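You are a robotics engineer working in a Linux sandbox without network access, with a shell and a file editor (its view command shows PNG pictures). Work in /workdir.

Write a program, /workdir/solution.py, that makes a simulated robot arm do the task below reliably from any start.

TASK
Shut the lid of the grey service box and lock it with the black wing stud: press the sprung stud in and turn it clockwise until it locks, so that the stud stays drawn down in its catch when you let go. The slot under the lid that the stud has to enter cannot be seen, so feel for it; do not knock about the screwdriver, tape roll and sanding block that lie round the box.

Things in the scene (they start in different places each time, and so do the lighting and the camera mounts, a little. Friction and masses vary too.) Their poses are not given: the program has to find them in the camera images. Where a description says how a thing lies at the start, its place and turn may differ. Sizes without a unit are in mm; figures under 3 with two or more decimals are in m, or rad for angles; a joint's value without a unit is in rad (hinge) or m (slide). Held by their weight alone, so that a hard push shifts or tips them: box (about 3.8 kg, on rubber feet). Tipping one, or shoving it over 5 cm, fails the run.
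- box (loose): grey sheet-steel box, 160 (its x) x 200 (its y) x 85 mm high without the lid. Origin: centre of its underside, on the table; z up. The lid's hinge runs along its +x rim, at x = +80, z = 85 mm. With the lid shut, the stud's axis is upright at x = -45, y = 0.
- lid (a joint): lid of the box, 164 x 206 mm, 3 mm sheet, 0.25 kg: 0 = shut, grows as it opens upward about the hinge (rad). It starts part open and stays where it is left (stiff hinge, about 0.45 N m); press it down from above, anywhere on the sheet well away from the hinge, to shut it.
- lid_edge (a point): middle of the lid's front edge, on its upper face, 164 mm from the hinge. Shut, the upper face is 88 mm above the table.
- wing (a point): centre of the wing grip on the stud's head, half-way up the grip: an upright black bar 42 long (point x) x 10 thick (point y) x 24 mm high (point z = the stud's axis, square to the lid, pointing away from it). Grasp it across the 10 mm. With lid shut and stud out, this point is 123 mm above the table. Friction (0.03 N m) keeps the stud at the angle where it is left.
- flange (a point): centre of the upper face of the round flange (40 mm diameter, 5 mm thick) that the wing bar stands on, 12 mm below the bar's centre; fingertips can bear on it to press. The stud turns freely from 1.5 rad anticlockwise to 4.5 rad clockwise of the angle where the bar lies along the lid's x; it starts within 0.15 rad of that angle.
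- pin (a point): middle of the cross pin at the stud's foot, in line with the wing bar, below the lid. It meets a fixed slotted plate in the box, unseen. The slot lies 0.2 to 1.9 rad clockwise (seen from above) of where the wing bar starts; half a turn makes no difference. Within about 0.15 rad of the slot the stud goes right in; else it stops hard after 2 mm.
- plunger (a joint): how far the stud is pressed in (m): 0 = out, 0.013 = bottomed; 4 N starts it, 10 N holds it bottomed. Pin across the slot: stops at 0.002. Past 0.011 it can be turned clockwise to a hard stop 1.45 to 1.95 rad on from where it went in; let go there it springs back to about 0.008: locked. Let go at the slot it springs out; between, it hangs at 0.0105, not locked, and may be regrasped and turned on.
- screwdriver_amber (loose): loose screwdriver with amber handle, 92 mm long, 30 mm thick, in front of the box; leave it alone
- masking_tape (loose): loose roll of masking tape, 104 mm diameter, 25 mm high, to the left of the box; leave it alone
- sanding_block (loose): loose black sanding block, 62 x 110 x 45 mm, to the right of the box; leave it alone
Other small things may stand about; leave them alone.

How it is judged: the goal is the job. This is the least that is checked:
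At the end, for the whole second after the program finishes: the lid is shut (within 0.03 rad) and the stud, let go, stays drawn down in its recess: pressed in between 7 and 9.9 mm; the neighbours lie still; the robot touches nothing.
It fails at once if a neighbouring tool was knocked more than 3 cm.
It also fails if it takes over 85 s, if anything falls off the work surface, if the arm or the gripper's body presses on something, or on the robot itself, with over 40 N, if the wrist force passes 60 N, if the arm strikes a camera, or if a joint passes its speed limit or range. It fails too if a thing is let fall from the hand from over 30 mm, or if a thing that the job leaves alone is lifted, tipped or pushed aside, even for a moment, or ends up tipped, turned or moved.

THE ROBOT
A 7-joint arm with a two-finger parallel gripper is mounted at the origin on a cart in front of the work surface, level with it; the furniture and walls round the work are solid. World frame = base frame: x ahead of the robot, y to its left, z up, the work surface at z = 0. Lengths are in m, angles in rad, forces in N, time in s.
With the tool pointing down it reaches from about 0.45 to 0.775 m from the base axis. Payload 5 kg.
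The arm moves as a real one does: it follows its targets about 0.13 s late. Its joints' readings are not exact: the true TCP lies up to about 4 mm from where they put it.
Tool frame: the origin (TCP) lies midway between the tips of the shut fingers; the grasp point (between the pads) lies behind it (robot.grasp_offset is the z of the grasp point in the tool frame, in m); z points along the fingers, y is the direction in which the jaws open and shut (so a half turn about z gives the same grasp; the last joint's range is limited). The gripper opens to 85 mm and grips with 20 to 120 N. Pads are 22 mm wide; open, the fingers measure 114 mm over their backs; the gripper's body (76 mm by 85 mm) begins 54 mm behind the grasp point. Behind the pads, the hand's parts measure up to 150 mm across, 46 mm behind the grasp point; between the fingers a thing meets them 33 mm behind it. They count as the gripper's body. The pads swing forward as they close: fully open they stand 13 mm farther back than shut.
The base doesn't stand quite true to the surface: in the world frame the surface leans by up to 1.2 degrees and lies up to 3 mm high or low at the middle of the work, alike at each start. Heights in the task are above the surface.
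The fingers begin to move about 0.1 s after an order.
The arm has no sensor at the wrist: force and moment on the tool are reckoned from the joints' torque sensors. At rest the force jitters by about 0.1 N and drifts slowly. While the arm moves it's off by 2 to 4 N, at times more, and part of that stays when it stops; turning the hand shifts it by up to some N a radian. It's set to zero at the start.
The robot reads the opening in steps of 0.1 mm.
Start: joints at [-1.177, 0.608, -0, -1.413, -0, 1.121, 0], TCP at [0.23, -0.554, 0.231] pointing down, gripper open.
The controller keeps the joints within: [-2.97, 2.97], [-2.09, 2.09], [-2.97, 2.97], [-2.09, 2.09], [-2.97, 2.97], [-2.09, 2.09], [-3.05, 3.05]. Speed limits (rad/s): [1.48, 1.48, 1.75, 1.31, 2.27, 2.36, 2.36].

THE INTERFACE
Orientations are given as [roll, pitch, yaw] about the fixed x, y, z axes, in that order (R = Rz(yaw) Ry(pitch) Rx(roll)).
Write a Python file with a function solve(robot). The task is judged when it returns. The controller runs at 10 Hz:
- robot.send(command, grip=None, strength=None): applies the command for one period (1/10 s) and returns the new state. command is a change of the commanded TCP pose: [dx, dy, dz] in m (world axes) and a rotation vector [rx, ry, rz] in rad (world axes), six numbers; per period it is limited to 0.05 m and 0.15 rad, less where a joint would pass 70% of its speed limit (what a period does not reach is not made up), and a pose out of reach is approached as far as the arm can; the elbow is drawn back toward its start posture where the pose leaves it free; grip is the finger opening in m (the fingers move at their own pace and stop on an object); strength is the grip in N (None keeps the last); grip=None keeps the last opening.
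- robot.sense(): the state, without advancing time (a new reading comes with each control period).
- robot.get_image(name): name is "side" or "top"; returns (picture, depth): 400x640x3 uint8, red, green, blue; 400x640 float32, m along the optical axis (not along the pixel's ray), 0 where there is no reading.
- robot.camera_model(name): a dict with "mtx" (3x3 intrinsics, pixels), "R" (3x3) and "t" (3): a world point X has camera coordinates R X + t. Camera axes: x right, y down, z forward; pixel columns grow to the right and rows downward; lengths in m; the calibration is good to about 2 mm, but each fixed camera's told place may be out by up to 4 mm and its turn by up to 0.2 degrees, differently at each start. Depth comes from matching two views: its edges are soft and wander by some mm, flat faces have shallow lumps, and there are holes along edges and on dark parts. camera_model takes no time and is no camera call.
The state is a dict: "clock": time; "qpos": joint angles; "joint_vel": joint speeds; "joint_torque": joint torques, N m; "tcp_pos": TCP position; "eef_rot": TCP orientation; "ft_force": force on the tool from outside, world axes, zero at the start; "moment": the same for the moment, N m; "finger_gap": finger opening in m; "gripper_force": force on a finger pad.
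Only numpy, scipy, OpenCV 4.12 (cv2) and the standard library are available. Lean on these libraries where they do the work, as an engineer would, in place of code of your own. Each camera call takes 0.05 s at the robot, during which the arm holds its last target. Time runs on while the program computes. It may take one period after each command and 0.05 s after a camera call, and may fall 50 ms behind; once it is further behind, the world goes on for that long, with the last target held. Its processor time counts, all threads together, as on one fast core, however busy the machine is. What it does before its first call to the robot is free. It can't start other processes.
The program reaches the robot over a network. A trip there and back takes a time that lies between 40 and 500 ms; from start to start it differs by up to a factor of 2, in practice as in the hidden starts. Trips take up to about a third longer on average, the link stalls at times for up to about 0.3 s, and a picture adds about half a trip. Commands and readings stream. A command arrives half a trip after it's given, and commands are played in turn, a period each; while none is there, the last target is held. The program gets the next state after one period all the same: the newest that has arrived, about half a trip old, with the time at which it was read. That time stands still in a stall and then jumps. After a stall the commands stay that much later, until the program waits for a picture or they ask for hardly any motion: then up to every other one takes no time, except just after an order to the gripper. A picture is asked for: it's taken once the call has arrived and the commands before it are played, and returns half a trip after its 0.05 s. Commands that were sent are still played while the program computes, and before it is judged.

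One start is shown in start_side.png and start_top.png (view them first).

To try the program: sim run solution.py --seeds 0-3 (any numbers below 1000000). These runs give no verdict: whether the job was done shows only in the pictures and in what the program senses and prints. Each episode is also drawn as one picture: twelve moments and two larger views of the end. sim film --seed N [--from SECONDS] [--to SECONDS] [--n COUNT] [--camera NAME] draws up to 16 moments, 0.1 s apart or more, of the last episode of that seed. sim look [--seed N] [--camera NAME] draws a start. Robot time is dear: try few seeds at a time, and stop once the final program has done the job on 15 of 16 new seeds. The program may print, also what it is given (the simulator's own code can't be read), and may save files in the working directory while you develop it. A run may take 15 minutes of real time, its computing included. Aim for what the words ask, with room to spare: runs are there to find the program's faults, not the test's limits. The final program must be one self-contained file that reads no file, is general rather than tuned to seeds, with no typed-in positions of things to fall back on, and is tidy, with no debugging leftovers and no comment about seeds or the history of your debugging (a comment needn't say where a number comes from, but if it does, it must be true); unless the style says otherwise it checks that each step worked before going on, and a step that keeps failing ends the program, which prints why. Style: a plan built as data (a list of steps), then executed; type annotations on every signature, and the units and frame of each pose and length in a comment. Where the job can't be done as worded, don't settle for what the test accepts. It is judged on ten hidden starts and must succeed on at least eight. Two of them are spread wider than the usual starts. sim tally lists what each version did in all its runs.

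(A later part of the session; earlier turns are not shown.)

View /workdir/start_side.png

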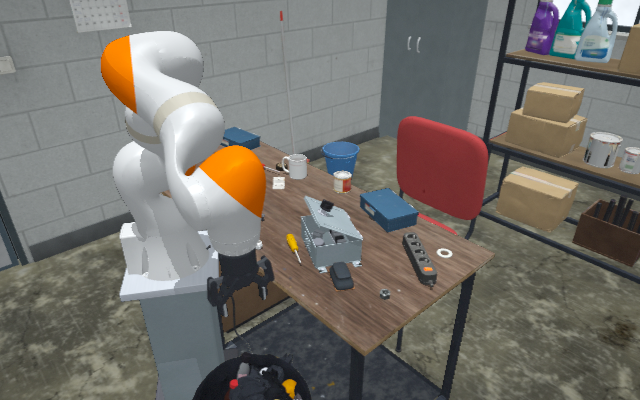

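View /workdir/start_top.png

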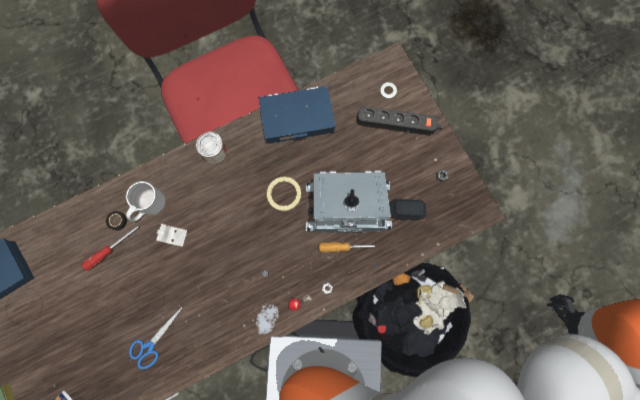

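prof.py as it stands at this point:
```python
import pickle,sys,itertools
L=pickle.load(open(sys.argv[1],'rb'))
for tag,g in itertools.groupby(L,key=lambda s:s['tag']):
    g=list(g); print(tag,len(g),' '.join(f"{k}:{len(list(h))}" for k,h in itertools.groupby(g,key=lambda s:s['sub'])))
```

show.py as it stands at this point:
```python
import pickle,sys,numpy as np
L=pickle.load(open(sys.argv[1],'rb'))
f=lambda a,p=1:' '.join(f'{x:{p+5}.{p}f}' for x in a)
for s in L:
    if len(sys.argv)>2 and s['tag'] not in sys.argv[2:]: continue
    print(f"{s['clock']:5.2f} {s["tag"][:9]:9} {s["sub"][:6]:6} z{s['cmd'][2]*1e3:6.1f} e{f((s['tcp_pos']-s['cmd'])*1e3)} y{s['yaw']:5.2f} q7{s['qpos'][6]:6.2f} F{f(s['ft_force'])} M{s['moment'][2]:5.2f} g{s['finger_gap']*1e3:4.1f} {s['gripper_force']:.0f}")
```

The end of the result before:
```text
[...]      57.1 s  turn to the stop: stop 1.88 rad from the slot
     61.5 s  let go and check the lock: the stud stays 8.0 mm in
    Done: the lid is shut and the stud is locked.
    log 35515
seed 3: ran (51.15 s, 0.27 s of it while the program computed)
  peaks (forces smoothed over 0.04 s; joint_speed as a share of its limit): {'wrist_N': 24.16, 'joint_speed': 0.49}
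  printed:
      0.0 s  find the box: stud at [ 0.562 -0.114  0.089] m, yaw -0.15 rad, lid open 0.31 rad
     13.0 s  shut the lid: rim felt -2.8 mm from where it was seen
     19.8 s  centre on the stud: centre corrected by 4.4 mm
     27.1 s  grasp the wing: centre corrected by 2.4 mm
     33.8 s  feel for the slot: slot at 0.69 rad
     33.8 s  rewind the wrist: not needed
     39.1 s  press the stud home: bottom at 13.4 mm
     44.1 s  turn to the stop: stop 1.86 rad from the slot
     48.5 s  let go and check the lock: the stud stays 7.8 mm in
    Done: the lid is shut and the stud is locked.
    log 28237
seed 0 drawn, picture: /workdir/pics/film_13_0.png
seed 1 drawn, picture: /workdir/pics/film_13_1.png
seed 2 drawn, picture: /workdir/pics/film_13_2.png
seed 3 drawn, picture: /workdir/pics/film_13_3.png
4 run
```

```bash
cd /workdir; python3 prof.py data/log_35515.pkl; python3 show.py data/log_21816.pkl feel_for_slot press_home turn_to_stop release_locked | tail -n 175| cut -c1-130; python3 show.py data/log_35515.pkl rewind_wrist | head -30
```

View /workdir/pics/film_13_1.png

```text
shut_lid 124 shut_lid:1 glide:28 settle:5 glide:10 settle:5 shut_lid:22 settle:5 press:39 glide:9
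centre_lengthwise 57 set_gap:8 glide:14 settle:5 close_until:25 grasp_centred:1 settle:4
grasp_bar 75 set_gap:6 glide:16 settle:6 set_gap:6 close_until:29 grasp_centred:1 settle:4 grasp_centred:7
feel_for_slot 90 press:16 feel_for_slot:1 settle:4 turn_clockwise:39 press:11 feel_for_slot:1 settle:4 turn_clockwise:5 press:9
rewind_wrist 121 set_gap:4 let_go:21 set_gap:8 glide:28 settle:5 set_gap:7 close_until:9 grasp_centred:1 settle:4 grasp_centred:6 press:28
press_home 46 press:41 press_home:1 settle:4
turn_to_stop 42 turn_clockwise:37 turn_to_stop:1 settle:4
release_locked 45 set_gap:3 let_go:42
withdraw 12 glide:7 settle:5
26.96 feel_for_ turn_c z 108.1 e   0.0   -0.0    0.2 y 0.32 q7 -0.22 F  -1.7    3.7   11.4 M 0.41 g 9.4 29
27.05 feel_for_ turn_c z 108.1 e   0.0   -0.0    0.2 y 0.28 q7 -0.20 F  -1.6    4.0   12.1 M 0.41 g 9.4 29
27.16 feel_for_ turn_c z 108.1 e   0.0   -0.0    0.2 y 0.25 q7 -0.16 F  -1.0    2.8   11.6 M 0.32 g 9.4 29
27.26 feel_for_ turn_c z 108.0 e   0.0   -0.0    0.2 y 0.21 q7 -0.14 F  -1.3    3.0   11.1 M 0.37 g 9.4 29
27.36 feel_for_ turn_c z 108.0 e   0.0   -0.0    0.2 y 0.17 q7 -0.11 F  -1.6    3.8   11.1 M 0.42 g 9.4 29
27.45 feel_for_ turn_c z 108.0 e   0.0   -0.0    0.2 y 0.14 q7 -0.08 F  -1.5    4.0   10.5 M 0.43 g 9.4 29
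27.55 feel_for_ turn_c z 108.0 e   0.0   -0.0    0.2 y 0.10 q7 -0.05 F  -1.9    3.6   11.2 M 0.40 g 9.4 29
27.66 feel_for_ turn_c z 108.0 e   0.0   -0.0    0.2 y 0.07 q7 -0.02 F  -2.1    3.5   11.6 M 0.39 g 9.4 29
27.76 feel_for_ turn_c z 108.0 e   0.0    0.0    0.2 y 0.03 q7  0.01 F  -1.7    4.0   12.9 M 0.44 g 9.4 29
27.85 feel_for_ turn_c z 108.0 e   0.0    0.0    0.2 y-0.00 q7  0.03 F  -1.4    4.6   12.5 M 0.48 g 9.4 29
27.96 feel_for_ turn_c z 108.0 e  -0.0    0.0    0.2 y-0.04 q7  0.07 F  -1.4    5.2   12.3 M 0.54 g 9.4 29
28.06 feel_for_ turn_c z 108.0 e  -0.0    0.0    0.2 y-0.08 q7  0.10 F  -0.8    4.1   12.2 M 0.45 g 9.4 29
28.16 feel_for_ turn_c z 108.0 e  -0.0    0.0    0.2 y-0.11 q7  0.12 F  -0.7    4.2   11.8 M 0.47 g 9.4 29
28.26 feel_for_ turn_c z 108.0 e  -0.0    0.0    0.2 y-0.15 q7  0.16 F  -0.2    3.9   11.3 M 0.46 g 9.4 29
28.36 feel_for_ turn_c z 108.0 e  -0.0    0.0    0.2 y-0.18 q7  0.18 F   0.4    3.3   11.4 M 0.43 g 9.4 28
28.45 feel_for_ turn_c z 108.0 e  -0.0    0.0    0.2 y-0.22 q7  0.21 F  -0.4    2.3   11.3 M 0.33 g 9.4 28
28.56 feel_for_ turn_c z 108.0 e  -0.0    0.0    0.2 y-0.25 q7  0.24 F  -0.8    2.6   10.7 M 0.35 g 9.4 28
28.66 feel_for_ turn_c z 108.0 e  -0.0    0.0    0.2 y-0.29 q7  0.27 F  -0.6    2.6    9.8 M 0.35 g 9.4 28
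28.76 feel_for_ turn_c z 107.9 e  -0.0    0.0    0.2 y-0.33 q7  0.30 F  -0.7    2.7    8.9 M 0.36 g 9.4 28
28.86 feel_for_ turn_c z 107.9 e  -0.1    0.0    0.2 y-0.36 q7  0.34 F  -1.0    3.5    8.9 M 0.39 g 9.4 28
28.95 feel_for_ turn_c z 107.9 e  -0.1    0.0    0.2 y-0.40 q7  0.36 F  -0.0    3.9    7.1 M 0.43 g 9.4 28
29.06 feel_for_ press  z 107.5 e  -0.1    0.0    0.5 y-0.40 q7  0.40 F   0.7    4.3    6.9 M 0.48 g 9.4 28
29.16 feel_for_ press  z 107.1 e  -0.0    0.0    0.8 y-0.40 q7  0.42 F   1.1    5.2    7.7 M 0.56 g 9.4 28
29.26 feel_for_ press  z 107.0 e  -0.0   -0.0    0.6 y-0.40 q7  0.43 F   0.0    4.2   12.2 M 0.53 g 9.4 29
29.36 feel_for_ press  z 106.8 e   0.0    0.0    0.7 y-0.40 q7  0.43 F  -1.1    3.9   16.2 M 0.47 g 9.4 29
29.45 feel_for_ press  z 107.4 e   0.0    0.0   -0.1 y-0.40 q7  0.43 F  -1.6    4.0   18.9 M 0.47 g 9.4 30
29.56 feel_for_ feel_f z 107.2 e   0.0    0.0    0.0 y-0.40 q7  0.44 F  -1.1    4.4   17.4 M 0.48 g 9.4 30
29.66 feel_for_ settle z 107.2 e  -0.0    0.0    0.2 y-0.40 q7  0.44 F  -0.8    4.3   14.0 M 0.49 g 9.4 29
29.75 feel_for_ settle z 107.2 e  -0.0    0.0    0.2 y-0.40 q7  0.44 F  -0.8    4.2   14.7 M 0.49 g 9.4 29
29.86 feel_for_ settle z 107.2 e   0.0    0.0    0.2 y-0.40 q7  0.44 F  -0.6    4.3   14.8 M 0.48 g 9.4 29
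29.96 feel_for_ settle z 107.2 e   0.0    0.0    0.2 y-0.40 q7  0.44 F  -0.7    4.2   14.7 M 0.48 g 9.4 29
30.05 feel_for_ turn_c z 107.3 e   0.0   -0.0    0.2 y-0.44 q7  0.44 F  -0.9    3.3   15.0 M 0.46 g 9.4 29
30.15 feel_for_ turn_c z 107.3 e  -0.0    0.0    0.2 y-0.49 q7  0.45 F  -0.7    4.8   11.4 M 0.45 g 9.4 29
30.25 feel_for_ turn_c z 107.3 e  -0.1    0.0    0.1 y-0.52 q7  0.47 F   0.6    5.9    5.6 M 0.53 g 9.4 28
30.36 feel_for_ press  z 106.9 e  -0.1    0.0    0.5 y-0.52 q7  0.51 F   0.4    5.6    5.4 M 0.49 g 9.4 28
30.45 feel_for_ press  z 106.5 e  -0.0    0.0    0.8 y-0.52 q7  0.53 F   1.5    6.2    5.0 M 0.57 g 9.4 28
30.56 feel_for_ press  z 106.4 e  -0.0    0.0    0.6 y-0.52 q7  0.54 F   1.2    6.0    6.6 M 0.56 g 9.4 28
30.65 feel_for_ press  z 106.0 e  -0.0    0.0    0.6 y-0.52 q7  0.54 F   1.1    6.0    7.7 M 0.52 g 9.4 28
30.76 feel_for_ press  z 105.8 e  -0.0    0.0    0.7 y-0.52 q7  0.54 F   0.9    6.1    8.7 M 0.52 g 9.4 28
30.86 feel_for_ press  z 105.6 e  -0.0    0.0    0.7 y-0.52 q7  0.54 F   0.9    5.9    9.8 M 0.50 g 9.4 28
30.96 feel_for_ press  z 105.3 e  -0.0    0.0    0.7 y-0.52 q7  0.55 F   0.8    5.9   10.2 M 0.49 g 9.4 28
31.05 feel_for_ press  z 105.1 e  -0.0    0.0    0.7 y-0.52 q7  0.55 F   0.5    5.7   10.1 M 0.46 g 9.4 28
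31.15 feel_for_ press  z 104.9 e   0.0   -0.0    0.7 y-0.52 q7  0.55 F   0.3    5.3   10.7 M 0.46 g 9.4 28
31.26 press_hom press  z 104.6 e   0.0   -0.0    0.6 y-0.52 q7  0.55 F   0.3    4.7   11.0 M 0.42 g 9.4 28
31.36 press_hom press  z 104.4 e  -0.0    0.0    0.7 y-0.52 q7  0.55 F   0.2    5.1   11.2 M 0.42 g 9.4 29
31.46 press_hom press  z 104.1 e   0.0    0.0    0.7 y-0.52 q7  0.55 F   0.4    5.3   10.9 M 0.40 g 9.4 28
31.55 press_hom press  z 103.9 e   0.0    0.0    0.7 y-0.52 q7  0.55 F   0.1    4.9   11.2 M 0.37 g 9.4 28
31.66 press_hom press  z 103.7 e   0.0    0.0    0.6 y-0.52 q7  0.55 F  -0.2    5.1   11.1 M 0.38 g 9.4 28
31.76 press_hom press  z 103.4 e   0.0    0.0    0.7 y-0.52 q7  0.55 F  -0.2    5.3   11.1 M 0.38 g 9.4 29
31.86 press_hom press  z 103.2 e   0.0    0.0    0.7 y-0.52 q7  0.55 F  -1.0    5.1   11.2 M 0.34 g 9.4 29
31.96 press_hom press  z 103.0 e   0.0    0.0    0.7 y-0.52 q7  0.56 F  -0.6    5.4   11.7 M 0.37 g 9.4 29
32.06 press_hom press  z 102.7 e   0.0    0.0    0.7 y-0.52 q7  0.56 F  -0.5    5.3   11.8 M 0.36 g 9.4 29
32.16 press_hom press  z 102.5 e   0.0    0.0    0.7 y-0.52 q7  0.56 F  -0.9    5.1   11.8 M 0.35 g 9.4 29
32.26 press_hom press  z 102.3 e   0.0    0.0    0.7 y-0.52 q7  0.56 F  -0.8    5.0   11.7 M 0.35 g 9.4 29
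32.35 press_hom press  z 102.0 e   0.0    0.0    0.7 y-0.52 q7  0.56 F  -1.0    5.2   12.2 M 0.32 g 9.4 29
32.45 press_hom press  z 101.8 e   0.0    0.0    0.7 y-0.52 q7  0.57 F  -1.0    5.2   12.4 M 0.34 g 9.4 29
32.56 press_hom press  z 101.6 e   0.0    0.0    0.6 y-0.52 q7  0.57 F  -1.0    5.2   11.3 M 0.32 g 9.4 29
32.66 press_hom press  z 101.3 e   0.0    0.0    0.7 y-0.52 q7  0.57 F  -1.0    5.1   10.8 M 0.32 g 9.4 28
32.76 press_hom press  z 101.1 e   0.0    0.0    0.7 y-0.52 q7  0.57 F  -1.1    5.1   10.2 M 0.29 g 9.4 28
32.85 press_hom press  z 100.9 e   0.0    0.0    0.7 y-0.52 q7  0.57 F  -0.9    5.1    9.2 M 0.33 g 9.4 28
32.96 press_hom press  z 100.6 e  -0.0    0.0    0.6 y-0.52 q7  0.57 F  -0.6    5.1    8.3 M 0.32 g 9.4 28
33.06 press_hom press  z 100.3 e  -0.0    0.0    0.6 y-0.52 q7  0.57 F  -0.7    4.9    8.0 M 0.29 g 9.4 28
33.16 press_hom press  z 100.1 e  -0.0    0.0    0.6 y-0.52 q7  0.57 F  -0.8    4.9    7.8 M 0.31 g 9.4 28
33.26 press_hom press  z  99.8 e  -0.0    0.0    0.6 y-0.52 q7  0.57 F  -0.8    4.9    8.0 M 0.29 g 9.4 28
33.36 press_hom press  z  99.6 e  -0.0    0.0    0.6 y-0.52 q7  0.57 F  -1.0    4.9    8.4 M 0.30 g 9.4 28
33.46 press_hom press  z  99.3 e  -0.0    0.0    0.6 y-0.52 q7  0.58 F  -1.1    4.6    8.1 M 0.28 g 9.4 28
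33.56 press_hom press  z  99.1 e  -0.0    0.0    0.6 y-0.52 q7  0.58 F  -1.3    4.7    8.4 M 0.26 g 9.4 28
33.66 press_hom press  z  98.8 e   0.0    0.0    0.6 y-0.52 q7  0.58 F  -1.3    4.6    8.3 M 0.25 g 9.4 28
33.76 press_hom press  z  98.6 e   0.0    0.0    0.6 y-0.52 q7  0.58 F  -1.2    4.6    8.4 M 0.28 g 9.4 28
33.86 press_hom press  z  98.3 e   0.0    0.0    0.6 y-0.52 q7  0.58 F  -1.3    4.8    8.4 M 0.27 g 9.4 28
33.95 press_hom press  z  98.1 e   0.0    0.0    0.7 y-0.52 q7  0.58 F  -1.4    4.5    8.7 M 0.26 g 9.4 28
34.06 press_hom press  z  97.8 e   0.0    0.0    0.6 y-0.52 q7  0.58 F  -1.0    4.4    8.8 M 0.27 g 9.4 28
34.15 press_hom press  z  97.6 e   0.0    0.0    0.7 y-0.52 q7  0.58 F  -1.1    4.5    8.7 M 0.27 g 9.4 28
34.25 press_hom press  z  97.3 e   0.0    0.0    0.7 y-0.52 q7  0.58 F  -1.1    4.3    9.1 M 0.25 g 9.4 28
34.35 press_hom press  z  97.1 e   0.0    0.0    0.6 y-0.52 q7  0.58 F  -1.0    3.2    9.3 M 0.24 g 9.4 28
34.45 press_hom press  z  96.8 e   0.0    0.1    0.7 y-0.52 q7  0.58 F  -1.4    3.8    9.5 M 0.24 g 9.4 28
34.56 press_hom press  z  96.6 e   0.0    0.0    0.7 y-0.52 q7  0.58 F  -2.2    3.7   14.5 M 0.24 g 9.4 29
34.66 press_hom press  z  96.4 e   0.1    0.0    0.8 y-0.52 q7  0.58 F  -3.2    3.5   20.8 M 0.24 g 9.4 30
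34.76 press_hom press  z  97.1 e   0.1    0.1   -0.1 y-0.52 q7  0.58 F  -4.7    3.1   26.7 M 0.24 g 9.4 31
34.85 press_hom press_ z  97.5 e   0.1    0.1   -0.5 y-0.52 q7  0.58 F  -4.6    3.2   25.8 M 0.24 g 9.4 31
34.96 press_hom settle z  97.5 e   0.0    0.0   -0.2 y-0.52 q7  0.58 F  -2.3    3.5   12.1 M 0.23 g 9.4 28
35.06 press_hom settle z  97.5 e  -0.0    0.0    0.0 y-0.52 q7  0.58 F  -1.5    3.2    9.4 M 0.23 g 9.4 28
35.15 press_hom settle z  97.5 e  -0.0    0.0    0.1 y-0.52 q7  0.58 F  -1.4    3.3    9.6 M 0.22 g 9.4 28
35.26 press_hom settle z  97.5 e  -0.0    0.0    0.1 y-0.52 q7  0.58 F  -1.6    3.3    9.5 M 0.23 g 9.4 28
35.36 turn_to_s turn_c z  97.5 e  -0.0    0.0    0.1 y-0.60 q7  0.58 F  -1.5    3.3    9.6 M 0.22 g 9.4 28
35.46 turn_to_s turn_c z  97.5 e  -0.0    0.1    0.1 y-0.69 q7  0.60 F  -2.0    3.8    9.9 M 0.21 g 9.4 28
35.56 turn_to_s turn_c z  97.5 e  -0.0    0.1    0.1 y-0.76 q7  0.65 F  -1.5    3.9    9.4 M 0.23 g 9.4 28
35.66 turn_to_s turn_c z  97.5 e  -0.0    0.1    0.1 y-0.82 q7  0.72 F  -1.4    3.5    9.0 M 0.23 g 9.4 28
35.76 turn_to_s turn_c z  97.5 e  -0.0    0.1    0.1 y-0.90 q7  0.78 F  -1.7    3.0   10.3 M 0.16 g 9.4 28
35.86 turn_to_s turn_c z  97.5 e  -0.0    0.1    0.1 y-0.97 q7  0.84 F  -1.5    4.1   10.3 M 0.24 g 9.4 28
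35.95 turn_to_s turn_c z  97.5 e  -0.0    0.1    0.1 y-1.04 q7  0.89 F  -1.5    2.8   10.8 M 0.16 g 9.4 28
36.06 turn_to_s turn_c z  97.5 e  -0.0    0.1    0.1 y-1.11 q7  0.96 F  -1.5    2.1   10.5 M 0.11 g 9.4 28
36.15 turn_to_s turn_c z  97.5 e  -0.0    0.1    0.1 y-1.19 q7  1.01 F  -2.5    1.9    9.3 M 0.03 g 9.4 28
36.26 turn_to_s turn_c z  97.5 e  -0.0    0.1    0.1 y-1.25 q7  1.07 F  -2.6    2.7    9.9 M 0.02 g 9.4 28
36.35 turn_to_s turn_c z  97.5 e   0.0    0.1    0.1 y-1.33 q7  1.13 F  -2.0    2.3    9.8 M 0.06 g 9.4 28
36.46 turn_to_s turn_c z  97.5 e   0.0    0.1    0.1 y-1.39 q7  1.19 F  -2.3    1.2    9.7 M 0.03 g 9.4 28
36.56 turn_to_s turn_c z  97.5 e   0.0    0.1    0.1 y-1.47 q7  1.25 F  -1.4    1.2    7.5 M 0.09 g 9.4 28
36.66 turn_to_s turn_c z  97.5 e   0.0    0.1    0.1 y-1.54 q7  1.31 F  -2.2    0.7    8.5 M 0.03 g 9.4 28
36.75 turn_to_s turn_c z  97.5 e   0.0    0.1    0.1 y-1.61 q7  1.37 F  -1.8    0.7    9.2 M 0.05 g 9.4 28
36.86 turn_to_s turn_c z  97.5 e   0.0    0.1    0.1 y-1.68 q7  1.43 F  -2.9   -0.5    9.0 M-0.03 g 9.4 28
36.96 turn_to_s turn_c z  97.5 e   0.0    0.1    0.1 y-1.75 q7  1.49 F  -2.1   -0.2   10.2 M 0.05 g 9.4 28
37.06 turn_to_s turn_c z  97.5 e   0.0    0.1    0.1 y-1.82 q7  1.55 F  -2.3   -0.3   10.5 M 0.04 g 9.4 28
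37.16 turn_to_s turn_c z  97.5 e   0.0    0.0    0.1 y-1.89 q7  1.61 F  -2.9    0.2    8.5 M-0.02 g 9.4 28
37.25 turn_to_s turn_c z  97.5 e   0.0    0.1    0.1 y-1.86 q7  1.67 F  -2.9   -0.1    8.3 M-0.02 g 9.4 28
37.36 turn_to_s turn_c z  97.5 e   0.1    0.0    0.1 y-1.90 q7  1.72 F  -2.6    0.2    8.7 M-0.03 g 9.4 28
37.46 turn_to_s turn_c z  97.5 e   0.1    0.0    0.1 y-1.95 q7  1.72 F  -2.0    0.1    8.7 M-0.01 g 9.4 28
37.56 turn_to_s turn_c z  97.5 e   0.1    0.0    0.2 y-1.98 q7  1.75 F  -2.8    0.8    8.5 M-0.06 g 9.4 28
37.66 turn_to_s turn_c z  97.5 e   0.1    0.0    0.1 y-2.01 q7  1.79 F  -3.0    0.4    8.0 M-0.03 g 9.4 28
37.76 turn_to_s turn_c z  97.5 e   0.1    0.0    0.1 y-2.05 q7  1.82 F  -2.9    0.2    8.4 M-0.07 g 9.4 28
37.86 turn_to_s turn_c z  97.5 e   0.1    0.0    0.1 y-2.09 q7  1.84 F  -3.8    1.2    8.2 M-0.15 g 9.4 28
37.96 turn_to_s turn_c z  97.5 e   0.1    0.0    0.1 y-2.12 q7  1.88 F  -3.7    1.6    8.8 M-0.16 g 9.4 28
38.06 turn_to_s turn_c z  97.5 e   0.1    0.0    0.1 y-2.16 q7  1.91 F  -3.3    1.6    8.3 M-0.16 g 9.4 28
38.16 turn_to_s turn_c z  97.5 e   0.1    0.0    0.1 y-2.19 q7  1.94 F  -3.4    1.4    8.7 M-0.14 g 9.4 28
38.25 turn_to_s turn_c z  97.5 e   0.1    0.0    0.1 y-2.23 q7  1.97 F  -2.3    0.9    8.4 M-0.06 g 9.4 28
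38.36 turn_to_s turn_c z  97.5 e   0.1    0.0    0.1 y-2.26 q7  2.00 F  -1.8   -0.6    8.3 M 0.07 g 9.4 28
38.45 turn_to_s turn_c z  97.5 e   0.1    0.0    0.1 y-2.30 q7  2.03 F  -2.4   -1.5    7.9 M 0.07 g 9.4 28
38.56 turn_to_s turn_c z  97.5 e   0.1   -0.0    0.1 y-2.33 q7  2.07 F  -2.5   -0.7    8.2 M-0.04 g 9.4 28
38.66 turn_to_s turn_c z  97.5 e   0.1    0.0    0.2 y-2.37 q7  2.10 F  -2.5   -0.1    9.3 M-0.05 g 9.4 28
38.75 turn_to_s turn_c z  97.5 e   0.1   -0.0    0.1 y-2.41 q7  2.13 F  -2.8    0.8    9.3 M-0.12 g 9.4 28
38.86 turn_to_s turn_c z  97.5 e   0.1   -0.0    0.1 y-2.44 q7  2.17 F  -3.4    0.2    9.2 M-0.10 g 9.4 28
38.96 turn_to_s turn_c z  97.5 e   0.1   -0.0    0.1 y-2.48 q7  2.20 F  -2.5   -0.5    9.4 M-0.02 g 9.4 28
39.05 turn_to_s turn_c z  97.5 e   0.1    0.0    0.2 y-2.51 q7  2.23 F  -3.1   -0.2    9.1 M 0.07 g 9.4 28
39.16 turn_to_s turn_c z  97.5 e   0.1   -0.0    0.1 y-2.55 q7  2.27 F  -4.2    1.3   10.4 M 0.20 g 9.4 29
39.26 turn_to_s turn_c z  97.5 e   0.1   -0.0    0.1 y-2.59 q7  2.31 F  -4.8    1.3   10.1 M 0.39 g 9.4 33
39.36 turn_to_s turn_c z  97.5 e   0.0    0.0    0.1 y-2.62 q7  2.34 F  -4.8    0.4   10.2 M 0.66 g 9.5 39
39.45 turn_to_s turn_t z  97.5 e   0.0    0.0    0.1 y-2.55 q7  2.37 F  -6.5    0.2   10.9 M 0.84 g 9.5 46
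39.56 turn_to_s settle z  97.5 e   0.1    0.0    0.1 y-2.55 q7  2.39 F  -5.6   -0.1   11.5 M 0.77 g 9.5 45
39.66 turn_to_s settle z  97.5 e   0.1   -0.0    0.1 y-2.55 q7  2.37 F  -4.9    0.8   10.0 M 0.44 g 9.4 34
39.76 turn_to_s settle z  97.5 e   0.1   -0.0    0.1 y-2.55 q7  2.37 F  -5.1    1.1    9.4 M 0.43 g 9.4 34
39.85 turn_to_s settle z  97.5 e   0.1   -0.0    0.2 y-2.55 q7  2.37 F  -5.2    1.1    9.1 M 0.42 g 9.4 34
39.85 release_l set_ga z  97.5 e   0.1   -0.0    0.2 y-2.55 q7  2.37 F  -5.2    1.1    9.1 M 0.42 g 9.4 34
40.06 release_l set_ga z  97.5 e   0.1   -0.0    0.2 y-2.55 q7  2.37 F  -5.3    0.3    9.7 M 0.44 g 9.4 34
40.16 release_l set_ga z  97.5 e   0.1    0.0    0.1 y-2.55 q7  2.37 F  -4.7    4.4    7.6 M-0.21 g15.4 3
40.26 release_l let_go z  97.5 e   0.1    0.1    0.2 y-2.55 q7  2.37 F  -4.6    3.9    9.2 M-0.18 g16.0 4
40.35 release_l let_go z  97.5 e   0.1    0.1    0.2 y-2.55 q7  2.37 F  -4.7    3.8    9.0 M-0.18 g16.0 4
40.45 release_l let_go z  97.9 e   0.1    0.1   -0.2 y-2.55 q7  2.37 F  -4.9    4.0    9.0 M-0.17 g16.0 4
40.55 release_l let_go z  98.2 e   0.1    0.1   -0.5 y-2.55 q7  2.37 F  -4.5    4.0    8.9 M-0.16 g16.0 4
40.66 release_l let_go z  98.6 e   0.1    0.1   -0.7 y-2.55 q7  2.37 F  -4.0    4.3    5.3 M-0.23 g16.0 3
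40.75 release_l let_go z  98.9 e   0.1    0.2   -0.9 y-2.55 q7  2.37 F  -3.8    4.7    4.2 M-0.22 g16.0 2
40.86 release_l let_go z  99.3 e   0.1    0.2   -0.8 y-2.55 q7  2.38 F  -3.4    5.0    4.1 M-0.25 g16.0 2
40.95 release_l let_go z  99.6 e   0.1    0.2   -0.9 y-2.55 q7  2.39 F  -3.2    4.8    3.5 M-0.23 g16.0 2
41.06 release_l let_go z 100.0 e   0.1    0.2   -0.8 y-2.55 q7  2.39 F  -3.0    5.4    3.3 M-0.23 g16.0 2
41.15 release_l let_go z 100.3 e   0.1    0.1   -0.9 y-2.55 q7  2.39 F  -3.2    4.6    3.9 M-0.21 g16.0 2
41.26 release_l let_go z 100.7 e   0.1    0.1   -0.8 y-2.55 q7  2.39 F  -3.4    4.3    5.1 M-0.24 g16.0 2
41.36 release_l let_go z 101.0 e   0.1    0.2   -0.8 y-2.55 q7  2.40 F  -3.5    4.9    6.2 M-0.24 g16.0 3
41.46 release_l let_go z 101.4 e   0.1    0.2   -0.8 y-2.55 q7  2.41 F  -3.9    4.9    7.3 M-0.24 g16.0 3
41.55 release_l let_go z 101.7 e   0.1    0.2   -0.8 y-2.55 q7  2.41 F  -3.5    5.6    4.0 M-0.29 g16.0 2
41.66 release_l let_go z 102.1 e   0.0    0.0   -0.9 y-2.55 q7  2.42 F  -3.9    2.7    0.2 M-0.31 g16.0 0
41.76 release_l let_go z 102.4 e   0.0   -0.0   -0.9 y-2.55 q7  2.42 F  -3.8    2.4    0.6 M-0.30 g16.0 0
41.86 release_l let_go z 102.8 e  -0.0    0.0   -0.9 y-2.55 q7  2.42 F  -4.0    2.0    0.3 M-0.28 g16.0 0
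41.96 release_l let_go z 103.1 e   0.0    0.0   -0.9 y-2.55 q7  2.43 F  -3.7    2.4    0.5 M-0.28 g16.0 0
42.06 release_l let_go z 103.5 e  -0.0    0.0   -0.9 y-2.55 q7  2.43 F  -3.7    2.6    0.5 M-0.29 g16.0 0
42.16 release_l let_go z 103.8 e   0.0    0.0   -0.9 y-2.55 q7  2.43 F  -3.6    2.2    0.5 M-0.28 g16.0 0
42.25 release_l let_go z 104.2 e   0.0   -0.0   -1.0 y-2.55 q7  2.43 F  -4.0    2.3    0.3 M-0.27 g16.0 0
42.36 release_l let_go z 104.5 e  -0.0    0.0   -0.9 y-2.55 q7  2.44 F  -3.7    2.3    0.6 M-0.29 g16.0 0
42.46 release_l let_go z 104.9 e   0.0    0.0   -0.9 y-2.55 q7  2.44 F  -3.8    2.5    0.6 M-0.30 g16.0 0
42.55 release_l let_go z 105.2 e  -0.0    0.0   -1.0 y-2.55 q7  2.45 F  -3.6    2.5    0.0 M-0.29 g16.0 0
42.66 release_l let_go z 105.6 e  -0.0    0.0   -0.9 y-2.55 q7  2.45 F  -4.0    2.8    0.1 M-0.30 g16.0 0
42.76 release_l let_go z 105.9 e   0.0    0.0   -0.9 y-2.55 q7  2.46 F  -4.1    2.1   -0.2 M-0.28 g16.0 0
42.86 release_l let_go z 106.3 e   0.0   -0.0   -0.9 y-2.55 q7  2.46 F  -4.5    2.0   -0.4 M-0.27 g16.0 0
42.96 release_l let_go z 106.6 e  -0.0    0.0   -0.9 y-2.55 q7  2.46 F  -4.4    2.1   -0.4 M-0.28 g16.0 0
43.06 release_l let_go z 107.0 e  -0.0    0.0   -0.9 y-2.55 q7  2.46 F  -4.7    2.0   -0.3 M-0.28 g16.0 0
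43.16 release_l let_go z 107.3 e   0.0   -0.0   -0.9 y-2.55 q7  2.46 F  -4.6    2.0   -0.4 M-0.29 g16.0 0
43.26 release_l let_go z 107.7 e  -0.0    0.0   -0.9 y-2.55 q7  2.46 F  -4.7    2.4   -0.5 M-0.31 g16.0 0
43.36 release_l let_go z 108.0 e  -0.0    0.0   -0.9 y-2.55 q7  2.47 F  -4.7    2.4   -0.7 M-0.29 g16.0 0
43.46 release_l let_go z 108.4 e   0.0    0.0   -0.9 y-2.55 q7  2.47 F  -4.5    2.4   -0.6 M-0.29 g16.0 0
43.55 release_l let_go z 108.7 e   0.0   -0.0   -1.0 y-2.55 q7  2.47 F  -3.9    2.3   -1.0 M-0.28 g16.0 0
43.66 release_l let_go z 109.1 e  -0.0    0.0   -0.9 y-2.55 q7  2.47 F  -4.1    2.1   -1.2 M-0.27 g16.0 0
43.76 release_l let_go z 109.4 e  -0.0    0.0   -0.9 y-2.55 q7  2.48 F  -3.9    1.9   -1.4 M-0.23 g16.0 0
43.86 release_l let_go z 109.8 e   0.0   -0.0   -0.9 y-2.55 q7  2.48 F  -3.4    1.8   -1.0 M-0.22 g16.0 0
43.95 release_l let_go z 110.1 e  -0.0    0.0   -1.0 y-2.55 q7  2.48 F  -3.5    1.4   -1.0 M-0.22 g16.0 0
44.06 release_l let_go z 110.5 e  -0.0    0.0   -0.9 y-2.55 q7  2.49 F  -3.6    1.5   -0.9 M-0.22 g16.0 0
44.15 release_l let_go z 110.8 e   0.0    0.0   -1.0 y-2.55 q7  2.49 F  -3.6    1.7   -0.6 M-0.19 g16.0 0
44.25 release_l let_go z 111.2 e   0.0   -0.0   -1.0 y-2.55 q7  2.49 F  -3.7    1.6   -1.0 M-0.21 g16.0 0
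44.36 release_l let_go z 111.5 e   0.0    0.0   -0.9 y-2.55 q7  2.49 F  -3.6    1.6   -0.9 M-0.22 g16.0 0
36.26 rewind_wr set_ga z 104.7 e   0.2    0.3    0.5 y-1.02 q7  1.00 F   1.1    4.2    5.0 M 0.16 g 9.5 26
36.36 rewind_wr set_ga z 104.7 e   0.2    0.3    0.3 y-1.02 q7  1.00 F   1.0    4.2    5.0 M 0.12 g 9.5 26
36.46 rewind_wr set_ga z 104.7 e   0.2    0.3    0.2 y-1.02 q7  1.00 F   0.8    4.1    5.3 M 0.14 g 9.5 26
36.56 rewind_wr set_ga z 104.7 e  -0.0    0.0    0.1 y-1.02 q7  1.00 F  -1.5   -2.2    4.1 M 0.13 g15.7 3
36.66 rewind_wr let_go z 104.7 e  -0.1   -0.0    0.1 y-1.02 q7  1.00 F  -1.4   -2.1    4.3 M 0.16 g16.0 3
36.75 rewind_wr let_go z 104.7 e  -0.1   -0.0    0.1 y-1.02 q7  1.01 F  -1.2   -2.3    4.5 M 0.15 g16.0 3
36.85 rewind_wr let_go z 105.1 e  -0.1   -0.0   -0.3 y-1.02 q7  1.01 F  -1.3   -2.1    4.5 M 0.15 g16.0 3
36.96 rewind_wr let_go z 105.4 e  -0.1   -0.0   -0.6 y-1.02 q7  1.01 F  -1.2   -2.3    4.5 M 0.16 g16.0 3
37.05 rewind_wr let_go z 105.8 e  -0.1   -0.0   -1.0 y-1.02 q7  1.01 F  -1.3   -2.0    4.5 M 0.15 g16.0 3
37.15 rewind_wr let_go z 106.1 e  -0.1   -0.0   -1.2 y-1.02 q7  1.02 F  -1.4   -2.0    4.1 M 0.15 g16.0 3
37.26 rewind_wr let_go z 106.5 e  -0.1   -0.0   -1.2 y-1.02 q7  1.02 F  -1.1   -1.5    3.8 M 0.11 g16.0 3
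37.36 rewind_wr let_go z 106.8 e  -0.1   -0.0   -1.2 y-1.02 q7  1.02 F  -1.2   -1.4    4.1 M 0.11 g16.0 2
37.46 rewind_wr let_go z 107.2 e  -0.1   -0.0   -1.2 y-1.02 q7  1.02 F  -1.4   -1.4    3.8 M 0.08 g16.0 2
37.56 rewind_wr let_go z 107.5 e  -0.1   -0.0   -1.2 y-1.02 q7  1.02 F  -1.5   -1.3    3.8 M 0.09 g16.0 2
37.59 rewind_wr let_go z 107.9 e  -0.1   -0.0   -1.4 y-1.02 q7  1.02 F  -1.3   -1.7    3.9 M 0.14 g16.0 2
37.59 rewind_wr let_go z 108.2 e  -0.1   -0.0   -1.8 y-1.02 q7  1.02 F  -1.3   -1.7    3.9 M 0.14 g16.0 2
37.86 rewind_wr let_go z 108.6 e  -0.1   -0.0   -1.2 y-1.02 q7  1.03 F  -0.8   -2.0    3.7 M 0.14 g16.0 2
37.95 rewind_wr let_go z 108.9 e  -0.1   -0.0   -1.2 y-1.02 q7  1.03 F  -1.2   -1.9    3.5 M 0.14 g16.0 2
38.05 rewind_wr let_go z 109.3 e  -0.1   -0.0   -1.2 y-1.02 q7  1.03 F  -0.9   -1.7    3.1 M 0.13 g16.0 2
38.16 rewind_wr let_go z 109.6 e  -0.1   -0.0   -1.2 y-1.02 q7  1.03 F  -0.9   -2.0    2.9 M 0.15 g16.0 2
38.26 rewind_wr let_go z 110.0 e  -0.2   -0.0   -1.2 y-1.02 q7  1.03 F  -0.7   -2.2    2.7 M 0.16 g16.0 2
38.35 rewind_wr let_go z 110.3 e  -0.2   -0.0   -1.2 y-1.02 q7  1.03 F  -1.1   -2.0    2.4 M 0.15 g16.0 2
38.46 rewind_wr let_go z 110.7 e  -0.2   -0.0   -1.2 y-1.02 q7  1.04 F  -1.1   -2.2    2.5 M 0.16 g16.0 2
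38.56 rewind_wr let_go z 111.0 e  -0.0   -0.0   -1.2 y-1.02 q7  1.04 F   1.2   -1.0   -0.6 M 0.12 g16.0 0
38.66 rewind_wr let_go z 111.4 e   0.0    0.0   -1.2 y-1.02 q7  1.04 F   1.2   -1.0   -0.9 M 0.11 g16.0 0
38.76 rewind_wr set_ga z 111.4 e   0.0    0.0   -0.9 y-1.02 q7  1.04 F   1.1   -0.9   -0.7 M 0.09 g16.0 0
38.85 rewind_wr set_ga z 111.4 e   0.0    0.0   -0.5 y-1.02 q7  1.04 F   1.1   -0.6   -0.6 M 0.10 g16.0 0
38.96 rewind_wr set_ga z 111.4 e  -0.0   -0.0   -0.2 y-1.02 q7  1.04 F   1.4   -0.4   -0.4 M 0.08 g16.0 0
39.05 rewind_wr set_ga z 111.4 e   0.0   -0.0   -0.0 y-1.02 q7  1.04 F   1.4   -0.4   -0.5 M 0.07 g24.4 0
39.16 rewind_wr set_ga z 111.4 e  -0.0    0.0   -0.0 y-1.02 q7  1.04 F   1.2   -0.4   -0.6 M 0.07 g40.5 0
```

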